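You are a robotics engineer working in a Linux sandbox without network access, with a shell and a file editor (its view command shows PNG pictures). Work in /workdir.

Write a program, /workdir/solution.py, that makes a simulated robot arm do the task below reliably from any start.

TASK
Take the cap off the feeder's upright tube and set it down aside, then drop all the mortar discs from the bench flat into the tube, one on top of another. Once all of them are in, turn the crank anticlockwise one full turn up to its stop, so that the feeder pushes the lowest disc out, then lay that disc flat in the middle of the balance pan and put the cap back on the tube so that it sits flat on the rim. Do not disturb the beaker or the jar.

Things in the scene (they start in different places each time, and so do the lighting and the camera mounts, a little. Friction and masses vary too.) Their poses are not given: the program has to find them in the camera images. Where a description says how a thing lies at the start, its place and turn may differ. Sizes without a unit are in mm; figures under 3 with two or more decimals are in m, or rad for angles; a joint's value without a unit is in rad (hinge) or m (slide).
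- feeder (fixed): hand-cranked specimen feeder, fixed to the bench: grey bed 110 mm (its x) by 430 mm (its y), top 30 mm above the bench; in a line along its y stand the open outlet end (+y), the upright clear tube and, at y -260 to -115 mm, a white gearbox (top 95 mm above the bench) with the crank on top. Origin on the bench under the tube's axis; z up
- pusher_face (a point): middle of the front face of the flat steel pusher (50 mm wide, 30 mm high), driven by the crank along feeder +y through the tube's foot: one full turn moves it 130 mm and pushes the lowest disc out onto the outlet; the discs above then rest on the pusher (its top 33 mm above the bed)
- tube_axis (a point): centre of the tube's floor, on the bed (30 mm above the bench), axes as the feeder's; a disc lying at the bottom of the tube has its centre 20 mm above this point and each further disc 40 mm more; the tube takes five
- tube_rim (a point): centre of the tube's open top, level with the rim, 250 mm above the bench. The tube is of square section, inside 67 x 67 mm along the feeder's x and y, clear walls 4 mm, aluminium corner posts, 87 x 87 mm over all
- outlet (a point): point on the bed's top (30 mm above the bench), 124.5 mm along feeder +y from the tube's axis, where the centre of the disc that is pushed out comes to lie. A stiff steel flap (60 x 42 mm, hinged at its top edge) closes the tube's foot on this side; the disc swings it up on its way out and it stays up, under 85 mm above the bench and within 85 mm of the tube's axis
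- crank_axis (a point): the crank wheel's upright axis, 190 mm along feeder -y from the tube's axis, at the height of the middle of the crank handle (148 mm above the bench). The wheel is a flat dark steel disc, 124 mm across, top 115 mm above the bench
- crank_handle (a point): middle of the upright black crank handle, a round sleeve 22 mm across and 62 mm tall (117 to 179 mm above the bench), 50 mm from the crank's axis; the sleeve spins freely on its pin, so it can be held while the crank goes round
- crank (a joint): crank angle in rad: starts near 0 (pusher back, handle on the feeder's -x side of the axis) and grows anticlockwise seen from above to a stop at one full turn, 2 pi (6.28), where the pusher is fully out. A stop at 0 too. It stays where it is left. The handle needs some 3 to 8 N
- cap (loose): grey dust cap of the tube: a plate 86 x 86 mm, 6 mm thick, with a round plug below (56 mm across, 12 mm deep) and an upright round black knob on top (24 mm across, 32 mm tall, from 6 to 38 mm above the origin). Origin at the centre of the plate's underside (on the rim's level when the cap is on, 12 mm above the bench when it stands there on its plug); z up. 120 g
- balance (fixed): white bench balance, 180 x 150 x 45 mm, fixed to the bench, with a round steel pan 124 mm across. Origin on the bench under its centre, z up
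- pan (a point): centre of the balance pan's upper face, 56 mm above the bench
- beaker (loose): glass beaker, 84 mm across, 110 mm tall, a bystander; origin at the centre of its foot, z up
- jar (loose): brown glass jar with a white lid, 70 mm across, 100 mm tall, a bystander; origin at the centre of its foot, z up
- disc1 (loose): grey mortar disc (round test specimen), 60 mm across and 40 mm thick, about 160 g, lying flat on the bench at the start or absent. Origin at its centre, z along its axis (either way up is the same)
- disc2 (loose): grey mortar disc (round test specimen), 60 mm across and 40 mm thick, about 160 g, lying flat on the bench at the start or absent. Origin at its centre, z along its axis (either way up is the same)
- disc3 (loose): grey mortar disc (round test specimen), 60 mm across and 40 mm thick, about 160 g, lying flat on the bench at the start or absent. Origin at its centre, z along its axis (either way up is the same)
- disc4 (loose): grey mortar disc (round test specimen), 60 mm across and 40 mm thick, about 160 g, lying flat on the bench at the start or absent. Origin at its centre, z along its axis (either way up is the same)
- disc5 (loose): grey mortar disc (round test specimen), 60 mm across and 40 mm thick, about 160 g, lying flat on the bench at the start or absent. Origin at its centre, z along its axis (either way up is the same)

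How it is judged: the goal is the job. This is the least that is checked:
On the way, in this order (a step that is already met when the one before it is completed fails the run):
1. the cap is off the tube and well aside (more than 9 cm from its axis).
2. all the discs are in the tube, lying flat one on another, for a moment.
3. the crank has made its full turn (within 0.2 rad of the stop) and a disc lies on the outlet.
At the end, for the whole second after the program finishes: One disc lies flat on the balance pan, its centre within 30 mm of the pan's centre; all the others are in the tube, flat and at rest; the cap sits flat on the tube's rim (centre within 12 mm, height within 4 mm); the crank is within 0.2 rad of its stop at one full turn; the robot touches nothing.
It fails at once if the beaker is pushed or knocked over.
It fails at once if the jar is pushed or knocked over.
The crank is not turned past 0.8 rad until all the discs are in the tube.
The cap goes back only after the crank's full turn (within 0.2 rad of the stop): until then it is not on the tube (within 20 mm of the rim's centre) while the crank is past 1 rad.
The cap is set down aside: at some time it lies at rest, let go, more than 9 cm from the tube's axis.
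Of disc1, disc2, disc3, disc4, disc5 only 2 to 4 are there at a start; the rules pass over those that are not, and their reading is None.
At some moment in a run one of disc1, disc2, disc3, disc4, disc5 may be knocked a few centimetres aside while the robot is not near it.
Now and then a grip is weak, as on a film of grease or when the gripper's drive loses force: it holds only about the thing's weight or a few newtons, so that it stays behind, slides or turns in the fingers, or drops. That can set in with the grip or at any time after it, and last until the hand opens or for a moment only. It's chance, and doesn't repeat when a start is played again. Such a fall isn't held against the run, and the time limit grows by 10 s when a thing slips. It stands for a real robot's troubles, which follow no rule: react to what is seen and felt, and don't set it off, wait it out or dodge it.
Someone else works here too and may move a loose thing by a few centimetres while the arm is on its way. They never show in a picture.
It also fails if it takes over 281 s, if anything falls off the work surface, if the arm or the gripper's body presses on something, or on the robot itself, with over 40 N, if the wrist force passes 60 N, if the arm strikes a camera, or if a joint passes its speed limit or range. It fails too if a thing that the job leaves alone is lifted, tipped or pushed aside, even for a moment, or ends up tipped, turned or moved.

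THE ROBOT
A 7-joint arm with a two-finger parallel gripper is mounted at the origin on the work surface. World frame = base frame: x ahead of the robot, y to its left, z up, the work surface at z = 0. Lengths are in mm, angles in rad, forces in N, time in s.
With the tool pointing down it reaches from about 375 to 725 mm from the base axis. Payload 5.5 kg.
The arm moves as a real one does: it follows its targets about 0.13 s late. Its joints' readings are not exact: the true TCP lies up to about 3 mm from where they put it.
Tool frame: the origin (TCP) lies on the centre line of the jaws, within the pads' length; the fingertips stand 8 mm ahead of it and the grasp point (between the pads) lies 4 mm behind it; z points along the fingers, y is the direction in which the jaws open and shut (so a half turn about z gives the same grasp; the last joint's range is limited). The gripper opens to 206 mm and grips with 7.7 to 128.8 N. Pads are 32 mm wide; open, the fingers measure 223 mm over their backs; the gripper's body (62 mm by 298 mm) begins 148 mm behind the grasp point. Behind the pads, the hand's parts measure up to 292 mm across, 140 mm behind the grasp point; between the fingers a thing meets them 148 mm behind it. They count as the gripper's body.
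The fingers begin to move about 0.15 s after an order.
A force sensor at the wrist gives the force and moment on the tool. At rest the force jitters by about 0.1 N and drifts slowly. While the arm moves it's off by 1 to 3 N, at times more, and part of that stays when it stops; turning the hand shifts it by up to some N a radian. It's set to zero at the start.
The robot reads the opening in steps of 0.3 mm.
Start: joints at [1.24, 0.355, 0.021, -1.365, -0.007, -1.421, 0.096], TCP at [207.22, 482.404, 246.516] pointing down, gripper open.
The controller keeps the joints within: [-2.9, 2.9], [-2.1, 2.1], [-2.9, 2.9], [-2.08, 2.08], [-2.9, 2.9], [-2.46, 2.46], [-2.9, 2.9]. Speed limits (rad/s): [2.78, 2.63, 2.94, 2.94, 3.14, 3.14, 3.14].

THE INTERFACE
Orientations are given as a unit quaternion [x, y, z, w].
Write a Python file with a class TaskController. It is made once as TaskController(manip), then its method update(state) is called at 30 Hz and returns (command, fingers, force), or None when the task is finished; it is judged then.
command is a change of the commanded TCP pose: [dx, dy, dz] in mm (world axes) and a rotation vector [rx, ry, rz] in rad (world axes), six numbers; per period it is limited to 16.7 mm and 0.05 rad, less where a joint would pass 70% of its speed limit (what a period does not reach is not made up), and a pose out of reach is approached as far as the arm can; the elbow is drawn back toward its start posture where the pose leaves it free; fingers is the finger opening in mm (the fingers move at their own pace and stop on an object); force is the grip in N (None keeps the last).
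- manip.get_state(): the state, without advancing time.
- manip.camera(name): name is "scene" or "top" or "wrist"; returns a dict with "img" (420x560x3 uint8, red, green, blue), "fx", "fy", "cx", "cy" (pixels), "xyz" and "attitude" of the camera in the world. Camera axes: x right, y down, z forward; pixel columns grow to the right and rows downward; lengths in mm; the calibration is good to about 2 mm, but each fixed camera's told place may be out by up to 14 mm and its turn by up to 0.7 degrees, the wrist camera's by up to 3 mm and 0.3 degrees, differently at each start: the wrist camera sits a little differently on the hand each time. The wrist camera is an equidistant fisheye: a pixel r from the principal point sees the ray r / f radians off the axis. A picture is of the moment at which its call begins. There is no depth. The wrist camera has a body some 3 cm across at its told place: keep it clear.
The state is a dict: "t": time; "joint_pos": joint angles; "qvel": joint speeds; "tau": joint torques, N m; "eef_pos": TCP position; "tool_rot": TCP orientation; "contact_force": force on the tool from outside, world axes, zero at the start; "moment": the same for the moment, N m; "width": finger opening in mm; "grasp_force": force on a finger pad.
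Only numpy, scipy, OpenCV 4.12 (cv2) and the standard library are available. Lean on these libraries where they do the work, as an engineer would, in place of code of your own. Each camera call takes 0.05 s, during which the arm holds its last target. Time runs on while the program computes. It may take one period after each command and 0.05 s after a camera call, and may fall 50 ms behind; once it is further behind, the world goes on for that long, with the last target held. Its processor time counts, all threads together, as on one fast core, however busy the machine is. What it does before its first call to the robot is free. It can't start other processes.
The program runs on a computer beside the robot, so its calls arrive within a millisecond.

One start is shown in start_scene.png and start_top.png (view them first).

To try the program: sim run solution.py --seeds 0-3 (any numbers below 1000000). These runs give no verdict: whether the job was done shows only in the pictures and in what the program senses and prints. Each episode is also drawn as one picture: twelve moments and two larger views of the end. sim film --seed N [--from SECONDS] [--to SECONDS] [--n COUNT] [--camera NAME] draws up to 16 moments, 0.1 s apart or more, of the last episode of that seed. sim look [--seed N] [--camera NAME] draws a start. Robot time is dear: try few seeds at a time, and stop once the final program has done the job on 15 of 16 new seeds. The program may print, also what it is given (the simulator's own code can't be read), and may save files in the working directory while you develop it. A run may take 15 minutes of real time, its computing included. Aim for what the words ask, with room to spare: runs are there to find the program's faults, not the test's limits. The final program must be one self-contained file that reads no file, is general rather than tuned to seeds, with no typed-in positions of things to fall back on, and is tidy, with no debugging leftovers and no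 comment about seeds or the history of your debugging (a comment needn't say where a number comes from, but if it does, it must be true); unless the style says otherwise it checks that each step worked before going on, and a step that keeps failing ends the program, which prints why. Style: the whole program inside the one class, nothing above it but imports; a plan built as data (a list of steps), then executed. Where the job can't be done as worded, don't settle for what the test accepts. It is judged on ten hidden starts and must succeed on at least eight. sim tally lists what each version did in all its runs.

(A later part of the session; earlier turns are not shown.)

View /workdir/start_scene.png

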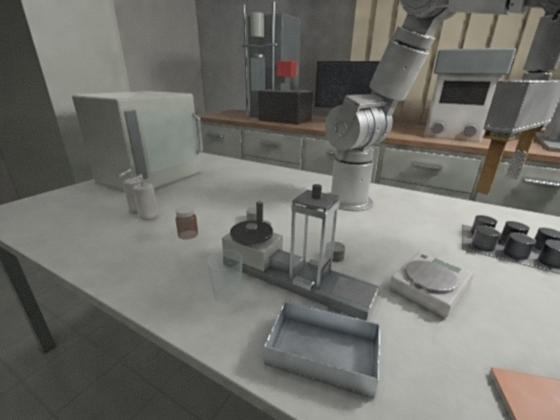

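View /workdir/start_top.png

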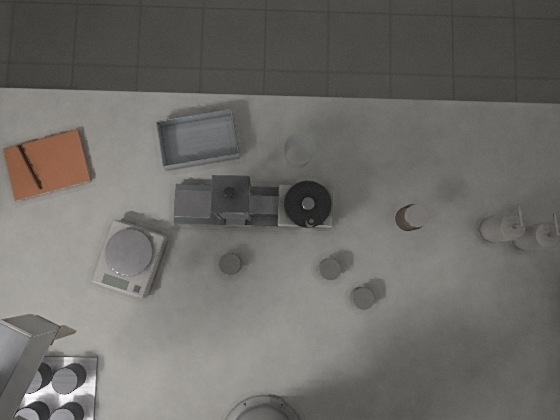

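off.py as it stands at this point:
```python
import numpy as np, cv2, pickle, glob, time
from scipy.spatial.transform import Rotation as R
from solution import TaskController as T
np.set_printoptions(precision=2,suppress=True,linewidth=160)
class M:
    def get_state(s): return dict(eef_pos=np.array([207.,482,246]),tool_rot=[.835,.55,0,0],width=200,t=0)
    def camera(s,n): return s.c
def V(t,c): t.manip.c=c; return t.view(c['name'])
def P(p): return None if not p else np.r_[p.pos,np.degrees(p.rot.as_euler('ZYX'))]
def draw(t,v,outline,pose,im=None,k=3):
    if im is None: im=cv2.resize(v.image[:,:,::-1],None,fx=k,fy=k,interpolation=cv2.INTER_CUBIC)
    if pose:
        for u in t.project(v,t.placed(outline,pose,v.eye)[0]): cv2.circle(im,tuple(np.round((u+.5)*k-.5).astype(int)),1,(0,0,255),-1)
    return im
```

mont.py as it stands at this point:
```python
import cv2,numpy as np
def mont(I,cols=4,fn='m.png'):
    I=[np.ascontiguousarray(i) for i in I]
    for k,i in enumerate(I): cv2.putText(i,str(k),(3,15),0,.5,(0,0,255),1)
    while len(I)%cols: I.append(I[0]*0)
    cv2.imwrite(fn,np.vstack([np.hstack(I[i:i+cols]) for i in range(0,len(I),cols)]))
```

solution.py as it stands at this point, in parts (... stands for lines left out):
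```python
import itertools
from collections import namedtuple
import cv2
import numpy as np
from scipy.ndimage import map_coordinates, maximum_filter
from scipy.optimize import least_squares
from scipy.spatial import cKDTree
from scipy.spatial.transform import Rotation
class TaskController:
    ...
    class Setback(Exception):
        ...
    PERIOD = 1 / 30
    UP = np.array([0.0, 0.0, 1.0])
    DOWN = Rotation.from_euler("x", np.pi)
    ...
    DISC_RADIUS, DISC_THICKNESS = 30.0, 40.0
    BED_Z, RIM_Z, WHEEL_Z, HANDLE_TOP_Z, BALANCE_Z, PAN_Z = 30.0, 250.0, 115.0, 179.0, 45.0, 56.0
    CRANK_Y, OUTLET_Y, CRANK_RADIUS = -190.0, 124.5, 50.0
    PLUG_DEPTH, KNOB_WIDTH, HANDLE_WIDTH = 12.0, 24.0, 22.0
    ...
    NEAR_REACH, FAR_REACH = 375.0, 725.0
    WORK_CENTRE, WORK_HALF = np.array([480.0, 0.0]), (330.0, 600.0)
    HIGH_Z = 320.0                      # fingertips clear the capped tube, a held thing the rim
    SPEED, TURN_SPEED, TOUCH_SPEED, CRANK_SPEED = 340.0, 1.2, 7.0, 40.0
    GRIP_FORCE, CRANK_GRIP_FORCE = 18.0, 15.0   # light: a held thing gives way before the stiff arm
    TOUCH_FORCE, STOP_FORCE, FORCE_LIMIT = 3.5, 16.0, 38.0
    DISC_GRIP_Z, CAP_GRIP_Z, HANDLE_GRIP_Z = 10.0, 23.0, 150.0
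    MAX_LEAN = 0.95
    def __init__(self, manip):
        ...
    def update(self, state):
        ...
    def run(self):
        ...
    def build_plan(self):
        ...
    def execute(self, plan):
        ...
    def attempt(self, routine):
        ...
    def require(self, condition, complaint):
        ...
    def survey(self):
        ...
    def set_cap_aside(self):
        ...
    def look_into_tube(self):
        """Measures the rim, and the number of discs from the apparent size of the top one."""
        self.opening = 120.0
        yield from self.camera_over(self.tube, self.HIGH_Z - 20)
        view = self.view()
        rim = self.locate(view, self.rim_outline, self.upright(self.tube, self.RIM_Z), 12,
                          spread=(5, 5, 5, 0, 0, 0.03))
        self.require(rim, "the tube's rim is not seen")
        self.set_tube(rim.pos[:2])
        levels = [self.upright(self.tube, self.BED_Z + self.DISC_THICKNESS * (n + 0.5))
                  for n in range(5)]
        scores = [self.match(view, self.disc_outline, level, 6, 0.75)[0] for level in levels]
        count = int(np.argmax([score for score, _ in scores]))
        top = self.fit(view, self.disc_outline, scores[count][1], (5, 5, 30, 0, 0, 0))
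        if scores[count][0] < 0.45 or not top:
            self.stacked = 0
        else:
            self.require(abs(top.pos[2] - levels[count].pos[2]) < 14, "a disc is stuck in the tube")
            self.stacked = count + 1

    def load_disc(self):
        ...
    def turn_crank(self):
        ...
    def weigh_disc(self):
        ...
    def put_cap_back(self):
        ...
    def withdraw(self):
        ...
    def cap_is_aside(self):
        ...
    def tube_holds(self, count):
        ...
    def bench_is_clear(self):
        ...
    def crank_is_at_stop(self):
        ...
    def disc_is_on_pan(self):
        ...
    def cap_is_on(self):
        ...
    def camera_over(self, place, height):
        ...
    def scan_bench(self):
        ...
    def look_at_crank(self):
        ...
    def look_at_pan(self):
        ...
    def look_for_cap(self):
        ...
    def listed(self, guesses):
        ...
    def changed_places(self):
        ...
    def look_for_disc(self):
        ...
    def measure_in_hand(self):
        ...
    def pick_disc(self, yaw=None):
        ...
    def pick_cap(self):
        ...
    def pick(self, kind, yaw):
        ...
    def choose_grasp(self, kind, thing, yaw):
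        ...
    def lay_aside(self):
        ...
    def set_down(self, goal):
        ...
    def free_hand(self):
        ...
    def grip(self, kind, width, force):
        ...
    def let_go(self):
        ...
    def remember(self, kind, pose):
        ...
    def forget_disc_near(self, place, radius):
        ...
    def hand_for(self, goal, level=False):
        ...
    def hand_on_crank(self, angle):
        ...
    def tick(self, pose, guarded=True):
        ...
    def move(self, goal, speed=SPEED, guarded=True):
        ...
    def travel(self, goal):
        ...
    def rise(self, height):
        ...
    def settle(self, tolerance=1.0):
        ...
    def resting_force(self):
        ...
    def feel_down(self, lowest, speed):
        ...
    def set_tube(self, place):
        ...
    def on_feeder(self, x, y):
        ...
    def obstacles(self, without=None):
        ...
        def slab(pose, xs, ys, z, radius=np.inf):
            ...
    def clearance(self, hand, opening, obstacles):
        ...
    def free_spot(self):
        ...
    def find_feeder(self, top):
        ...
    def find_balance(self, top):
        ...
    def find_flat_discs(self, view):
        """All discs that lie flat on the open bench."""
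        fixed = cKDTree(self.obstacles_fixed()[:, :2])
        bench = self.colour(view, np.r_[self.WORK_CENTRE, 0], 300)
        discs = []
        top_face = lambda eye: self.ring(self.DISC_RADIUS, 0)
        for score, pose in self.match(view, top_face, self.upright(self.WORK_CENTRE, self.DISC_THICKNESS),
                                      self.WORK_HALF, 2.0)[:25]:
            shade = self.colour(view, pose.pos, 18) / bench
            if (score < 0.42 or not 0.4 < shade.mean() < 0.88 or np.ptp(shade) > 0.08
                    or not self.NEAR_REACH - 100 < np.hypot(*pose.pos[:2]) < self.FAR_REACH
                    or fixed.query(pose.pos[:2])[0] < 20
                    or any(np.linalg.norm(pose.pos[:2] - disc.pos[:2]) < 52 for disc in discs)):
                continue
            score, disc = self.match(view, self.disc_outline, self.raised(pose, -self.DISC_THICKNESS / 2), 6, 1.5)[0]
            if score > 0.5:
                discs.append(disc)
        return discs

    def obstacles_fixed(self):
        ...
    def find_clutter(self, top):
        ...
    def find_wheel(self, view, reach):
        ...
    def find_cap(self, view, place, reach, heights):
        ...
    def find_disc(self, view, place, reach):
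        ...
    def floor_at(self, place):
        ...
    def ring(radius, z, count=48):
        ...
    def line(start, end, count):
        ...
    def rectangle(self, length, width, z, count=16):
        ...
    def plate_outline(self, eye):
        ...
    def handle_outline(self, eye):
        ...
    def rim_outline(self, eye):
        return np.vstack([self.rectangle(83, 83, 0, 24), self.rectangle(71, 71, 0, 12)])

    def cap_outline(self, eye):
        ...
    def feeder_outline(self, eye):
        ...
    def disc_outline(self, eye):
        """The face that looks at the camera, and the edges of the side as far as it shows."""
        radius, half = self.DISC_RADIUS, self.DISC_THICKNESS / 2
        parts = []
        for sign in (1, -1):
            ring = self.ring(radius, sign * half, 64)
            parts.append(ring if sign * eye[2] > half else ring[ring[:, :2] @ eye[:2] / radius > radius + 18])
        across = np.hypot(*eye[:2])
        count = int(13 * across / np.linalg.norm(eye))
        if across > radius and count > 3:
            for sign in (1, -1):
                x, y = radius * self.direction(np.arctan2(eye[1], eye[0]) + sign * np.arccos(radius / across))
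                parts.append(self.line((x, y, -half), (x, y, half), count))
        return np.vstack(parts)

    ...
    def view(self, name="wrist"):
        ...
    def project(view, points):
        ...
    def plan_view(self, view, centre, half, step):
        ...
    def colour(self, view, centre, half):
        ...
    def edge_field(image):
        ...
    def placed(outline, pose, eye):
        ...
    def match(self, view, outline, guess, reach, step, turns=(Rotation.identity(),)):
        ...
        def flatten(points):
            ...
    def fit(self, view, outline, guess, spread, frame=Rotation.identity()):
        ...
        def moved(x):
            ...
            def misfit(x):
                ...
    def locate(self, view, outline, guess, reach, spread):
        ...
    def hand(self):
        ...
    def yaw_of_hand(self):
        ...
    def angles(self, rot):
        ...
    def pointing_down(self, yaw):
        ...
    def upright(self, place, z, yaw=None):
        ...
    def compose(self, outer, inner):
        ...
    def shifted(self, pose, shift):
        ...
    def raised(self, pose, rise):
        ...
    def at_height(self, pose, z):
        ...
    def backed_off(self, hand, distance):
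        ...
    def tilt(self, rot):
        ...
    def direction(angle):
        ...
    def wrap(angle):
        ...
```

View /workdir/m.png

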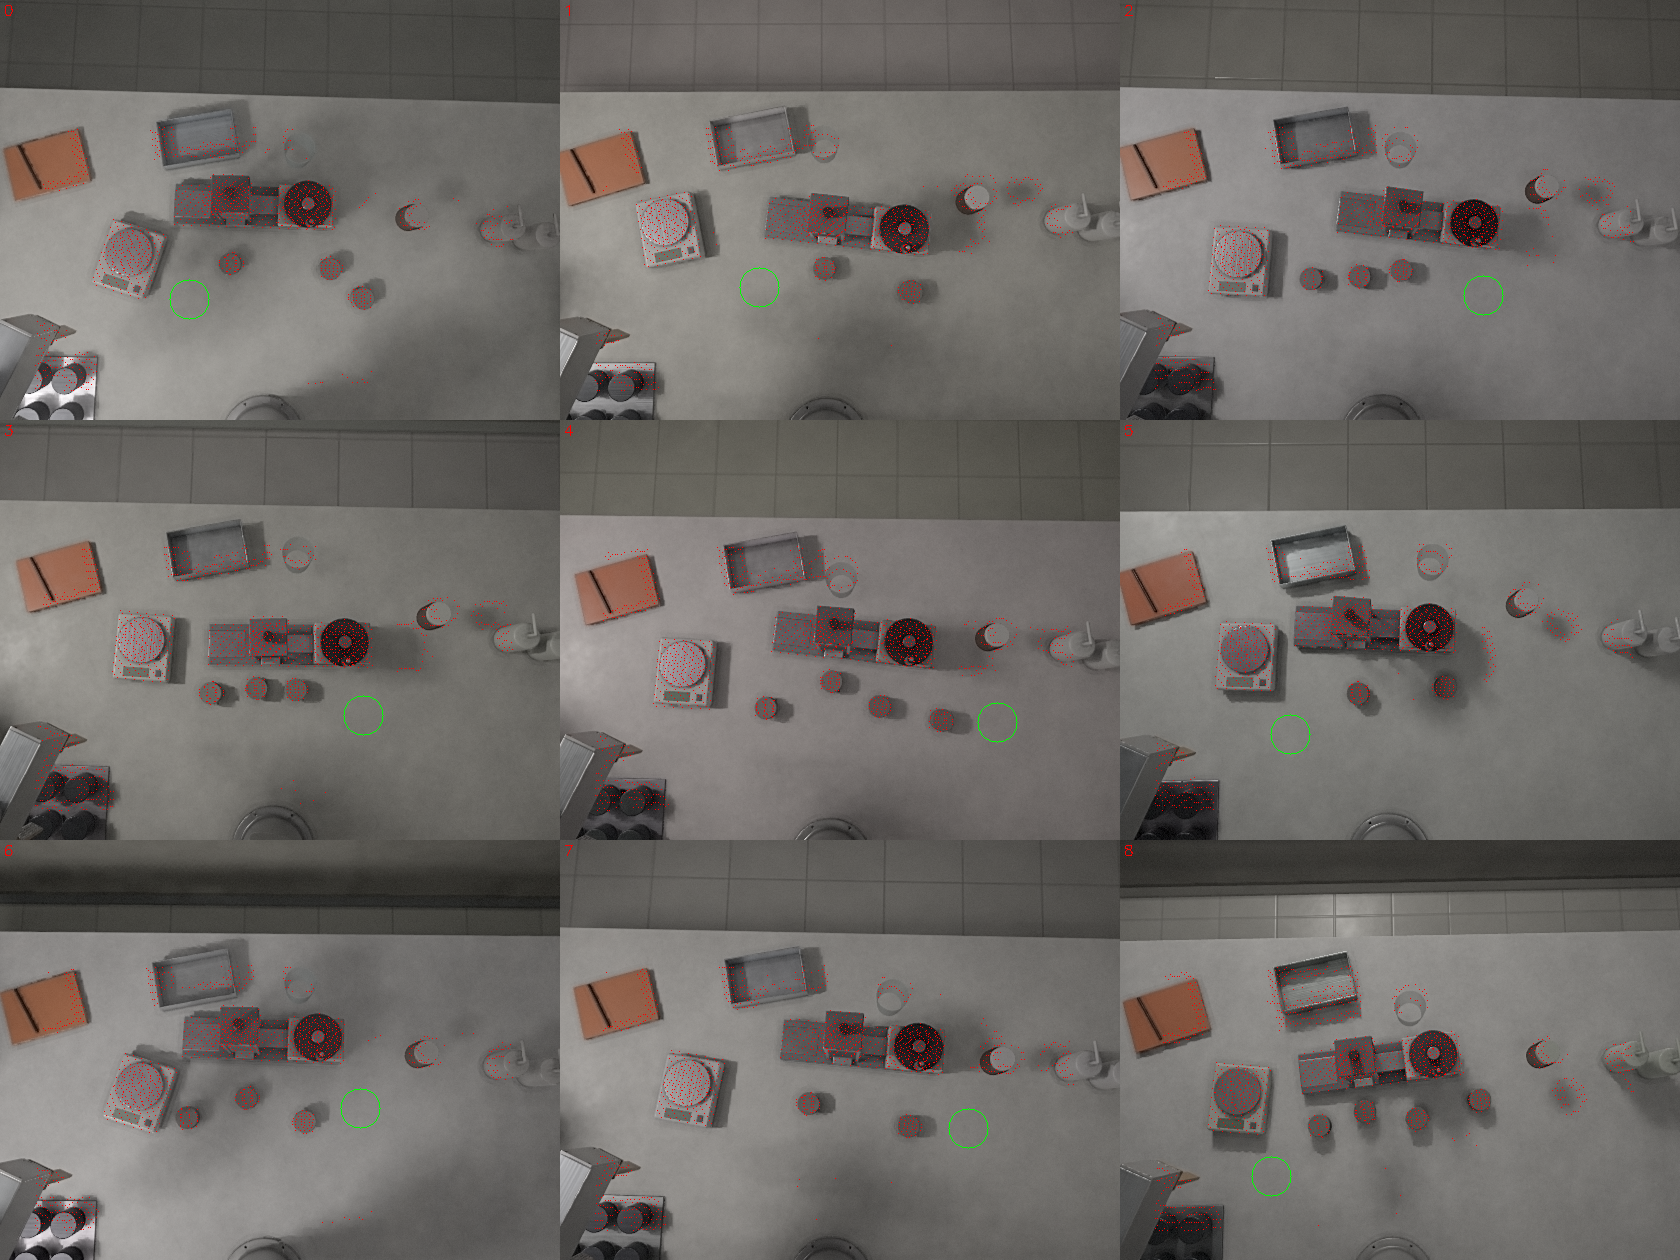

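```bash
cd /workdir; cat > t4.py <<'E'
from off import *
from mont import mont
D,L=pickle.load(open('d/ex2.pkl','rb'))
D1=pickle.load(open(sorted(glob.glob('d/ex1*'))[-1],'rb'))
t=T(M());t.wheel=np.array([581.,-115]);t.set_tube(np.array([561.,73]))
for i in (6,8):
    v=V(t,D1[i]); b=t.colour(v,np.r_[t.WORK_CENTRE,0],300); print(b,t.colour(v,np.array([577,-390,40.]),18)/b)
I=[]
def crop(v,o,p):
    im=draw(t,v,o,p,k=5); u=(t.project(v,p.pos)*5).astype(int); return im[u[1]-300:u[1]+300,u[0]-300:u[0]+300]
for i in (4,24):
    v=V(t,D[i]); I.append(crop(v,t.rim_outline,t.locate(v,t.rim_outline,t.upright(t.tube,250),12,(5,5,5,0,0,.03))))
for r in (30,29.4):
  t.DISC_RADIUS=r
  for i in (7,8,10,17,18,20):
    v=V(t,D[i]); t.state=D[i]['st']; h=t.hand(); g=t.compose(h,t.Pose(np.array([1,-2,10.]),t.DOWN))
    g=t.match(v,t.disc_outline,g,8,.75)[0][1]
    for sp in [(5,5,0,0,0,0),(5,5,8,0,0,0)]:
        p=t.fit(v,t.disc_outline,g,sp); print(r,i,h.rot.inv().apply(p.pos-h.pos),end=' ')
    print()
    if r==30 and i in(7,10,17,20): I.append(crop(v,t.disc_outline,p))
mont(I,3)
E
python3 t4.py
```

View /workdir/m.png

```text
[139. 137. 135.] [0.74 0.69 0.67]
[138. 138. 135.] [0.74 0.68 0.66]
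30 7 [ 1.73 -0.54 10.  ] 30 7 [ 0.12 -0.59 19.73] 
30 8 [ 4.54 -3.81 10.01] 30 8 [ 6.42 -3.7   4.97] 
30 10 [ 1.99 -1.85 10.  ] 30 10 [ 1.13 -1.82 15.19] 
30 17 [ 1.51  0.   10.  ] 30 17 [ 0.52  0.81 17.81] 
30 18 [ 5.63 -3.08 10.01] 30 18 [ 8.29 -3.15  0.37] 
30 20 [ 2.19 -1.64 10.  ] 30 20 [ 1.42 -1.94 13.83] 
29.4 7 [ 1.93 -1.05 10.  ] 29.4 7 [ 1.34 -0.83 15.31] 
29.4 8 [ 3.22 -1.59 10.01] 29.4 8 [ 1.89 -1.81 14.75] 
29.4 10 [ 2.54 -2.2  10.  ] 29.4 10 [ 2.41 -2.17 10.58] 
29.4 17 [ 2.24 -0.17 10.  ] 29.4 17 [ 1.77  0.4  13.13] 
29.4 18 [ 3.   -2.02 10.  ] 29.4 18 [ 2.15 -1.96 13.02] 
29.4 20 [ 2.42 -2.26 10.  ] 29.4 20 [ 2.63 -2.32  9.31]
```

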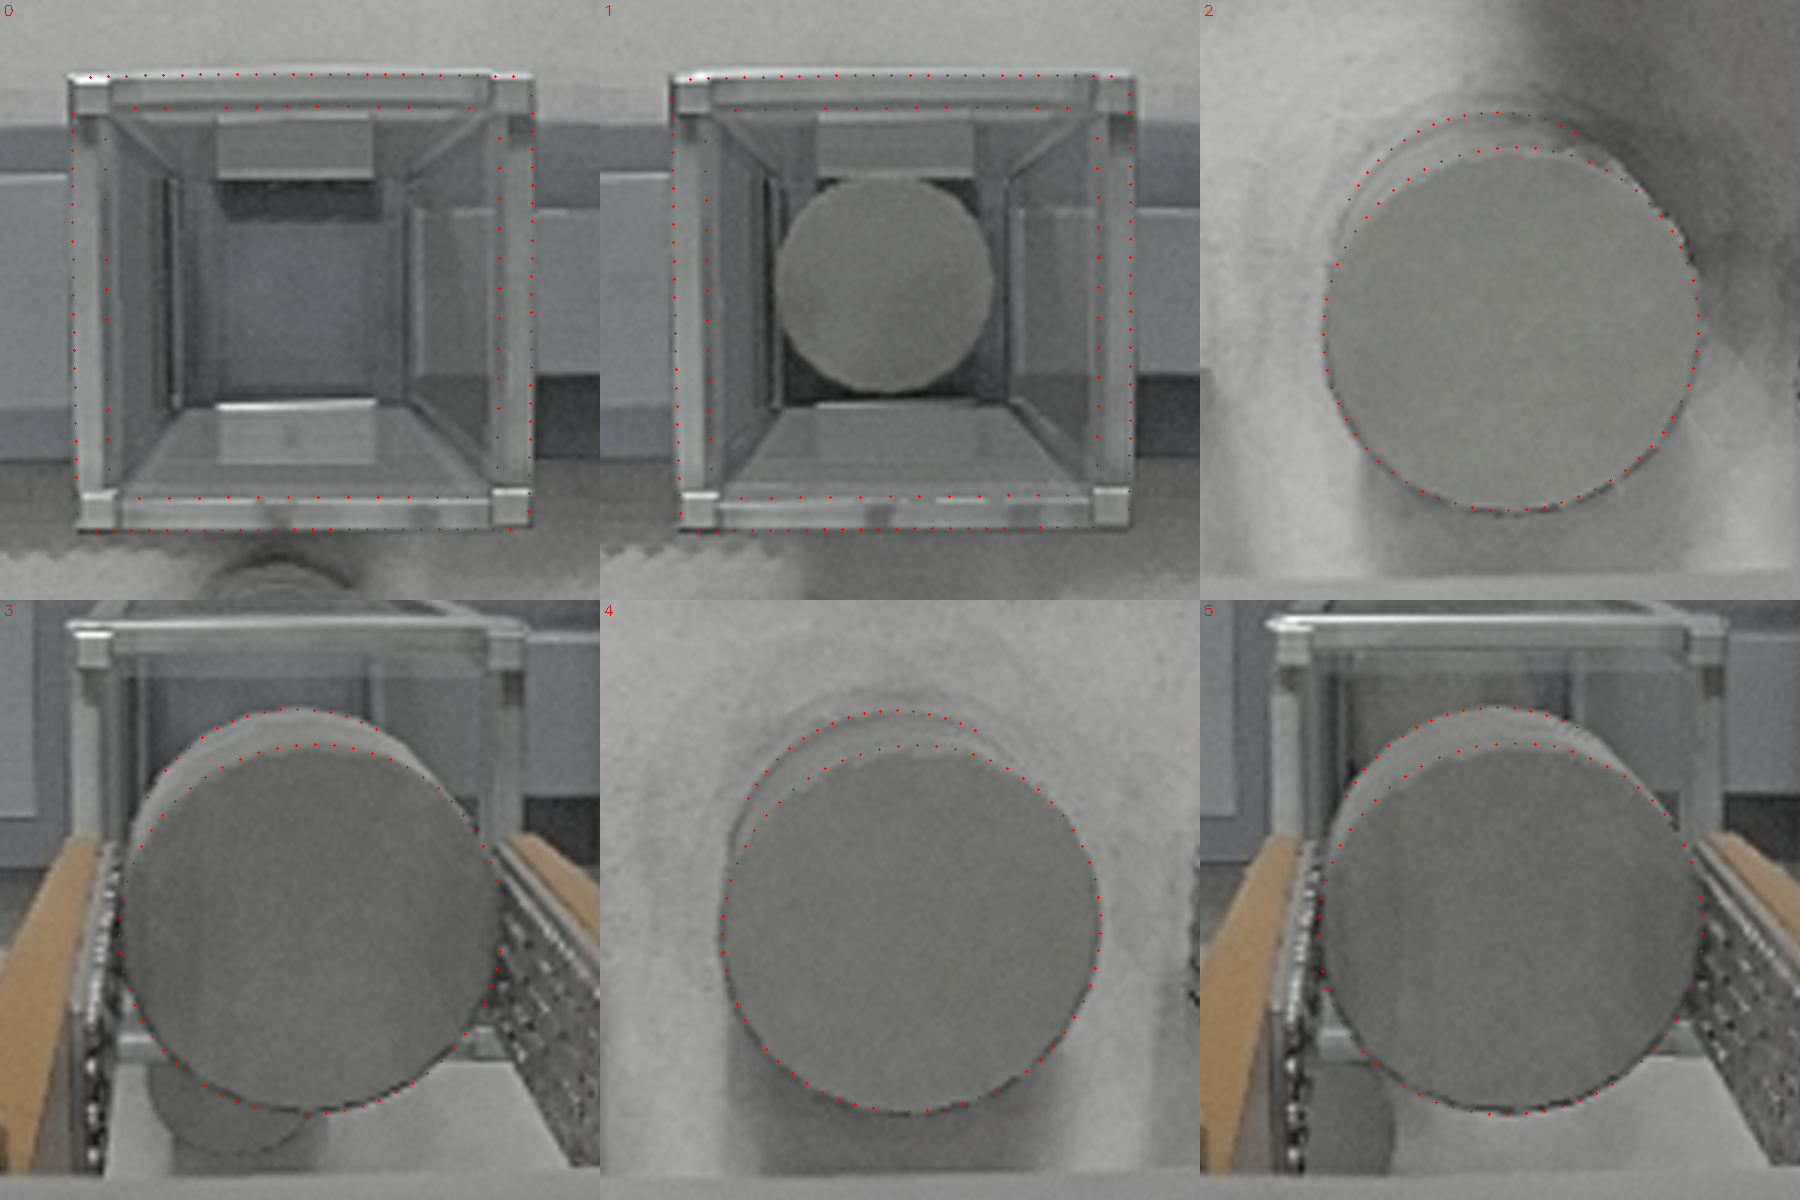

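```bash
cd /workdir; python3 - <<'E'
t=open('solution.py').read()
t=t.replace("radius, half = self.DISC_RADIUS, self.DISC_THICKNESS / 2\n","radius, half = self.DISC_RADIUS - 0.6, self.DISC_THICKNESS / 2      # the edges are chamfered\n")
t=t.replace("self.rectangle(83, 83, 0, 24), self.rectangle(71, 71, 0, 12)","self.rectangle(84, 84, 0, 24), self.rectangle(72, 72, 0, 12)")
t=t.replace("np.ptp(shade) > 0.08","np.ptp(shade) > 0.05").replace("scores[count][0] < 0.45","scores[count][0] < 0.62")
open('solution.py','w').write(t)
E
cat > devtail.py <<'E'


import pickle, time, os
np.set_printoptions(precision=1,suppress=True,linewidth=170)
Base=TaskController
def P(p): return None if not p else np.r_[p.pos,np.degrees(p.rot.as_euler('ZYX'))]
class TaskController(Base):
    def __init__(s,m):
        s.V=[]; s.L=[]; s.tag='%d'%(time.time()*10%1e7); print('tag',s.tag); s.nheld=0; s.theld=0; s.drop_until=0
        super().__init__(m)
    def log(s,*a): print('  %.1f'%s.state['t'],*a)
    def save(s):
        pickle.dump(([tuple(v) for v in s.V],s.L,dict(tube=s.tube,wheel=s.wheel,pan=s.pan,yaw=s.feeder_yaw,bal=s.balance and tuple(s.balance),clutter=s.clutter)),open(f'd/run_{s.tag}.pkl','wb'))
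    def view(s,name='wrist'):
        v=super().view(name); s.V.append((tuple(v),s.state)); return v
    def update(s,st):
        s.L.append(np.r_[st['t'],s.target.pos,st['eef_pos'],st['contact_force'],st['width'],st['grasp_force'],st['joint_pos']])
        if np.linalg.norm(st['contact_force'])>45: s.save()
        r=super().update(st)
        if r is None: s.save(); return r
        if s.held and not s.theld: s.nheld+=1; s.theld=st['t']
        if not s.held: s.theld=0
        if s.held and s.nheld in DROPS and st['t']-s.theld>DROPS[s.nheld]:
            s.log('TEST DROP',s.held,st['eef_pos']); del DROPS[s.nheld]; s.drop_until=st['t']+.3
        if st['t']<s.drop_until: r=(r[0],s.held_width+6,r[2])
        return r
    def attempt(s,r):
        x=yield from super().attempt(r)
        if VERB or x: s.log('==',r.__name__,x,'stack',s.stacked,'tube',s.tube,'crank %.2f'%s.crank_angle,'v',len(s.V))
        return x
    def measure_in_hand(s):
        yield from super().measure_in_hand(); s.log('in hand',s.held,P(s.Pose(s.in_hand.pos,s.DOWN*s.in_hand.rot)),'v',len(s.V)-1)
    def find_disc(s,*a):
        d=super().find_disc(*a)
        if VERB: s.log('disc',P(d),'v',len(s.V)-1)
        return d
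    def find_cap(s,*a):
        d=super().find_cap(*a)
        if VERB: s.log('cap',P(d),'v',len(s.V)-1)
        return d
    def feel_down(s,lo,sp):
        r=yield from super().feel_down(lo,sp)
        if VERB or r: s.log('feel',r,'above lowest %.1f'%(s.state['eef_pos'][2]-lo))
        return r
E
cat > mk.sh <<'E'
# usage: mk.sh VERB DROPS
{ cat solution.py; echo "VERB=${1:-1}"; echo "DROPS=${2:-dict()}"; cat devtail.py; } > dev.py
E
sh mk.sh 1; time sim run dev.py --seeds 1-2
```

```text
seed 1: ran (136.67 s, 2.48 s of it while the program computed)
  peaks (forces smoothed over 0.04 s; joint_speed as a share of its limit): {'wrist_N': 26.44, 'joint_speed': 0.36}; upsets: ['disc4 knocked at 48.8 s']
  printed:
    tag 2277850
      4.9 cap [559.6  73.2 250.    6.8   0.    0. ] v 2
      6.0 == survey None stack 0 tube [559.6  73.2] crank 0.00 v 5
      7.2 cap [560.5  73.2 250.    6.8   0.    0. ] v 6
      8.6 cap [561.6  73.3 250.    6.5   0.    0. ] v 7
      15.1 in hand cap [-1.4 -2.3 24.6 -0.5 -2.6  1.8] v 8
      18.2 feel True above lowest 7.8
      18.9 == set_cap_aside None stack 0 tube [559.6  73.2] crank 0.00 v 9
      20.5 cap [271.5 335.2  12.    6.9   0.    0. ] v 10
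      20.5 == cap_is_aside None stack 0 tube [559.6  73.2] crank 0.00 v 11
      23.7 == look_into_tube None stack 0 tube [560.6  73.4] crank 0.00 v 13
      25.8 disc [417.2 -71.4  20.    6.2   0.    0. ] v 14
      27.5 disc [417.9 -71.8  20.    6.2   0.    0. ] v 15
      32.2 in hand disc [ 0.2 -2.  10.8  0.  -0.3  0.2] v 16
      35.2 feel False above lowest -0.0
      35.8 == load_disc None stack 0 tube [560.6  73.4] crank 0.00 v 17
      36.7 == <lambda> None stack 1 tube [560.8  73.3] crank 0.00 v 19
      38.3 disc [439.4  66.9  20.    6.1   0.    0. ] v 20
      40.9 disc [439.3  65.4  20.    6.1   0.    0. ] v 21
      45.3 in hand disc [ 1.3 -2.2  8.5  0.  -0.   0. ] v 22
      48.1 feel False above lowest 0.2
      48.7 == load_disc None stack 1 tube [560.8  73.3] crank 0.00 v 23
      49.7 == <lambda> None stack 2 tube [560.9  73.4] crank 0.00 v 25
      51.7 disc [404.9 189.9  20.    6.1   0.    0. ] v 26
      53.3 disc [405.5 189.5  20.    6.1   0.    0. ] v 27
      57.7 in hand disc [ 0.9 -2.3  9.6 -0.1 -0.7  0. ] v 28
      60.6 feel False above lowest 0.4
      61.3 == load_disc None stack 2 tube [560.9  73.4] crank 0.00 v 29
      62.3 == <lambda> None stack 3 tube [561.2  73.3] crank 0.00 v 31
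      64.9 disc [ 463.6 -243.7   20.     6.     0.     0. ] v 32
      66.6 disc [ 465.  -244.1   20.     6.     0.     0. ] v 33
      72.0 in hand disc [-0.9 -2.3  9.2  0.2 -0.4 -0. ] v 34
      74.8 feel False above lowest 0.4
      75.4 == load_disc None stack 3 tube [561.2  73.3] crank 0.00 v 35
      76.4 == <lambda> None stack 4 tube [561.   73.5] crank 0.00 v 37
      77.7 == bench_is_clear None stack 4 tube [561.   73.5] crank 0.00 v 39
      92.2 == turn_crank None stack 4 tube [561.   73.5] crank 6.37 v 41
      96.3 disc [548.4 197.3  50.    6.1   0.    0. ] v 44
      96.3 == crank_is_at_stop None stack 4 tube [561.   73.5] crank 6.30 v 45
      100.8 disc [548.3 197.6  50.    6.1   0.    0. ] v 48
      104.6 disc [548.4 193.3  50.    6.1   0.    0. ] v 49
      109.9 in hand disc [ 0.3 -2.5 10.4  0.   0.3 -0. ] v 50
      112.6 feel True above lowest 8.8
      113.3 == weigh_disc None stack 4 tube [561.   73.5] crank 6.30 v 51
      116.6 disc [502.8 408.7  76.    6.1   0.    0. ] v 53
      116.6 == disc_is_on_pan None stack 4 tube [561.   73.5] crank 6.30 v 54
      118.2 cap [271.4 335.4  12.    7.1   0.    0. ] v 55
      120.0 cap [271.5 335.   12.    6.9   0.    0. ] v 56
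      125.4 in hand cap [-0.9 -2.6 25.9  0.5  2.4  0.2] v 57
      129.0 feel True above lowest 7.0
      129.7 == put_cap_back None stack 4 tube [561.   73.5] crank 6.30 v 58
      130.9 cap [562.2  74.  250.    5.9   0.    0. ] v 59
      130.9 == cap_is_on None stack 4 tube [561.   73.5] crank 6.30 v 60
      134.1 disc [503.2 408.5  76.    6.1   0.    0. ] v 62
      134.1 == disc_is_on_pan None stack 4 tube [561.   73.5] crank 6.30 v 63
      135.4 == withdraw None stack 4 tube [561.   73.5] crank 6.30 v 63
    The job is done.
seed 2: ran (156.14 s, 2.17 s of it while the program computed)
  peaks (forces smoothed over 0.04 s; joint_speed as a share of its limit): {'wrist_N': 24.34, 'joint_speed': 0.42}; upsets: ['disc3 was moved 19 mm at 16.3 s', 'disc5 knocked at 55.0 s']
  printed:
    tag 2277850
      5.5 cap [574.9 -42.8 250.   -6.4   0.    0. ] v 2
      6.9 == survey None stack 0 tube [574.9 -42.8] crank 0.00 v 5
      8.0 cap [575.7 -41.9 250.   -7.    0.    0. ] v 6
      9.6 cap [577.2 -41.6 250.   -5.7   0.    0. ] v 7
      16.0 in hand cap [-1.5  1.  25.3  0.3  1.1  0.2] v 8
      19.3 feel True above lowest 6.7
      20.0 == set_cap_aside None stack 0 tube [574.9 -42.8] crank 0.00 v 9
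      21.4 cap [ 358.4 -237.    12.    -6.2    0.     0. ] v 10
      21.4 == cap_is_aside None stack 0 tube [574.9 -42.8] crank 0.00 v 11
      24.0 == look_into_tube None stack 0 tube [576.1 -40.7] crank 0.00 v 13
      25.6 disc [450.4 -56.2  20.   -5.8   0.    0. ] v 14
      28.5 disc [452.2 -56.9  20.   -5.8   0.    0. ] v 15
      33.8 in hand disc [-9.   2.9  7.1 22.2 33.7  3.6] v 16
      38.3 in hand disc [-9.5  3.1 14.4 20.4 27.4  0.7] v 17
      41.4 feel True above lowest 10.5
      42.0 == load_disc the disc is askew in the hand stack 0 tube [576.1 -40.7] crank 0.00 v 18
      46.3 == <lambda> the tube holds 0 discs, not 1 stack 0 tube [576.2 -40.9] crank 0.00 v 20
    46 s, load disc 1: the disc is askew in the hand; the tube holds 0 discs, not 1
      49.5 disc [ 339.3 -410.7   20.    -5.9    0.     0. ] v 21
      51.2 disc [ 340.9 -411.1   20.    -5.9    0.     0. ] v 22
      57.2 in hand disc [-1.8  0.8 13.6  1.9  3.1 -0.3] v 23
      60.4 feel False above lowest 0.2
      61.1 == load_disc None stack 0 tube [576.2 -40.9] crank 0.00 v 24
      62.0 == <lambda> None stack 1 tube [576.  -40.7] crank 0.00 v 26
      63.9 disc [417.   64.2  20.   -5.8   0.    0. ] v 27
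      65.5 disc [417.4  64.6  20.   -5.8   0.    0. ] v 28
      70.7 in hand disc [-0.7  0.6 11.8 -0.7  0.3  0.1] v 29
      73.8 feel False above lowest 0.2
      74.4 == load_disc None stack 1 tube [576.  -40.7] crank 0.00 v 30
      75.4 == <lambda> None stack 2 tube [576.  -40.7] crank 0.00 v 32
      77.9 disc [389.1 220.7  20.   -5.8   0.    0. ] v 33
      79.5 disc [389.2 220.9  20.   -5.8   0.    0. ] v 34
      84.8 in hand disc [ 1.3  0.5  9.6 -1.7  0.   0.3] v 35
      87.8 feel False above lowest 0.4
      88.4 == load_disc None stack 2 tube [576.  -40.7] crank 0.00 v 36
      89.4 == <lambda> None stack 3 tube [576.  -40.7] crank 0.00 v 38
      90.8 == bench_is_clear None stack 3 tube [576.  -40.7] crank 0.00 v 40
      105.4 == turn_crank None stack 3 tube [576.  -40.7] crank 6.38 v 42
      109.0 disc [587.   82.5  50.   -5.8   0.    0. ] v 45
      109.0 == crank_is_at_stop None stack 3 tube [576.  -40.7] crank 6.30 v 46
      114.6 disc [587.   83.3  50.   -5.8   0.    0. ] v 49
      118.4 disc [590.7  81.2  50.   -5.8   0.    0. ] v 50
      124.6 in hand disc [-0.3  0.7 11.8 -0.   0.6  0. ] v 51
      127.9 feel True above lowest 7.5
      128.6 == weigh_disc None stack 3 tube [576.  -40.7] crank 6.30 v 52
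      131.8 disc [469.8 387.5  76.   -5.8   0.    0. ] v 54
      131.8 == disc_is_on_pan None stack 3 tube [576.  -40.7] crank 6.30 v 55
      137.2 cap [ 358.4 -235.6   12.    -5.6    0.     0. ] v 56
      139.0 cap [ 360.7 -233.7   12.    -5.5    0.     0. ] v 57
      143.9 in hand cap [-0.6  1.3 27.6 -0.3  1.2  0. ] v 58
      147.4 feel True above lowest 4.5
      148.1 == put_cap_back None stack 3 tube [576.  -40.7] crank 6.30 v 59
      149.2 cap [576.3 -41.  250.   -5.6   0.    0. ] v 60
      149.2 == cap_is_on None stack 3 tube [576.  -40.7] crank 6.30 v 61
      152.7 disc [470.1 387.5  76.   -5.8   0.    0. ] v 63
      152.7 == disc_is_on_pan None stack 3 tube [576.  -40.7] crank 6.30 v 64
      154.8 == withdraw None stack 3 tube [576.  -40.7] crank 6.30 v 64
    The job is done.
seed 1 drawn, picture: /workdir/pics/film_7_1.png
seed 2 drawn, picture: /workdir/pics/film_7_2.png
2 run

real	3m12.452s
user	0m0.042s
sys	0m0.008s
```

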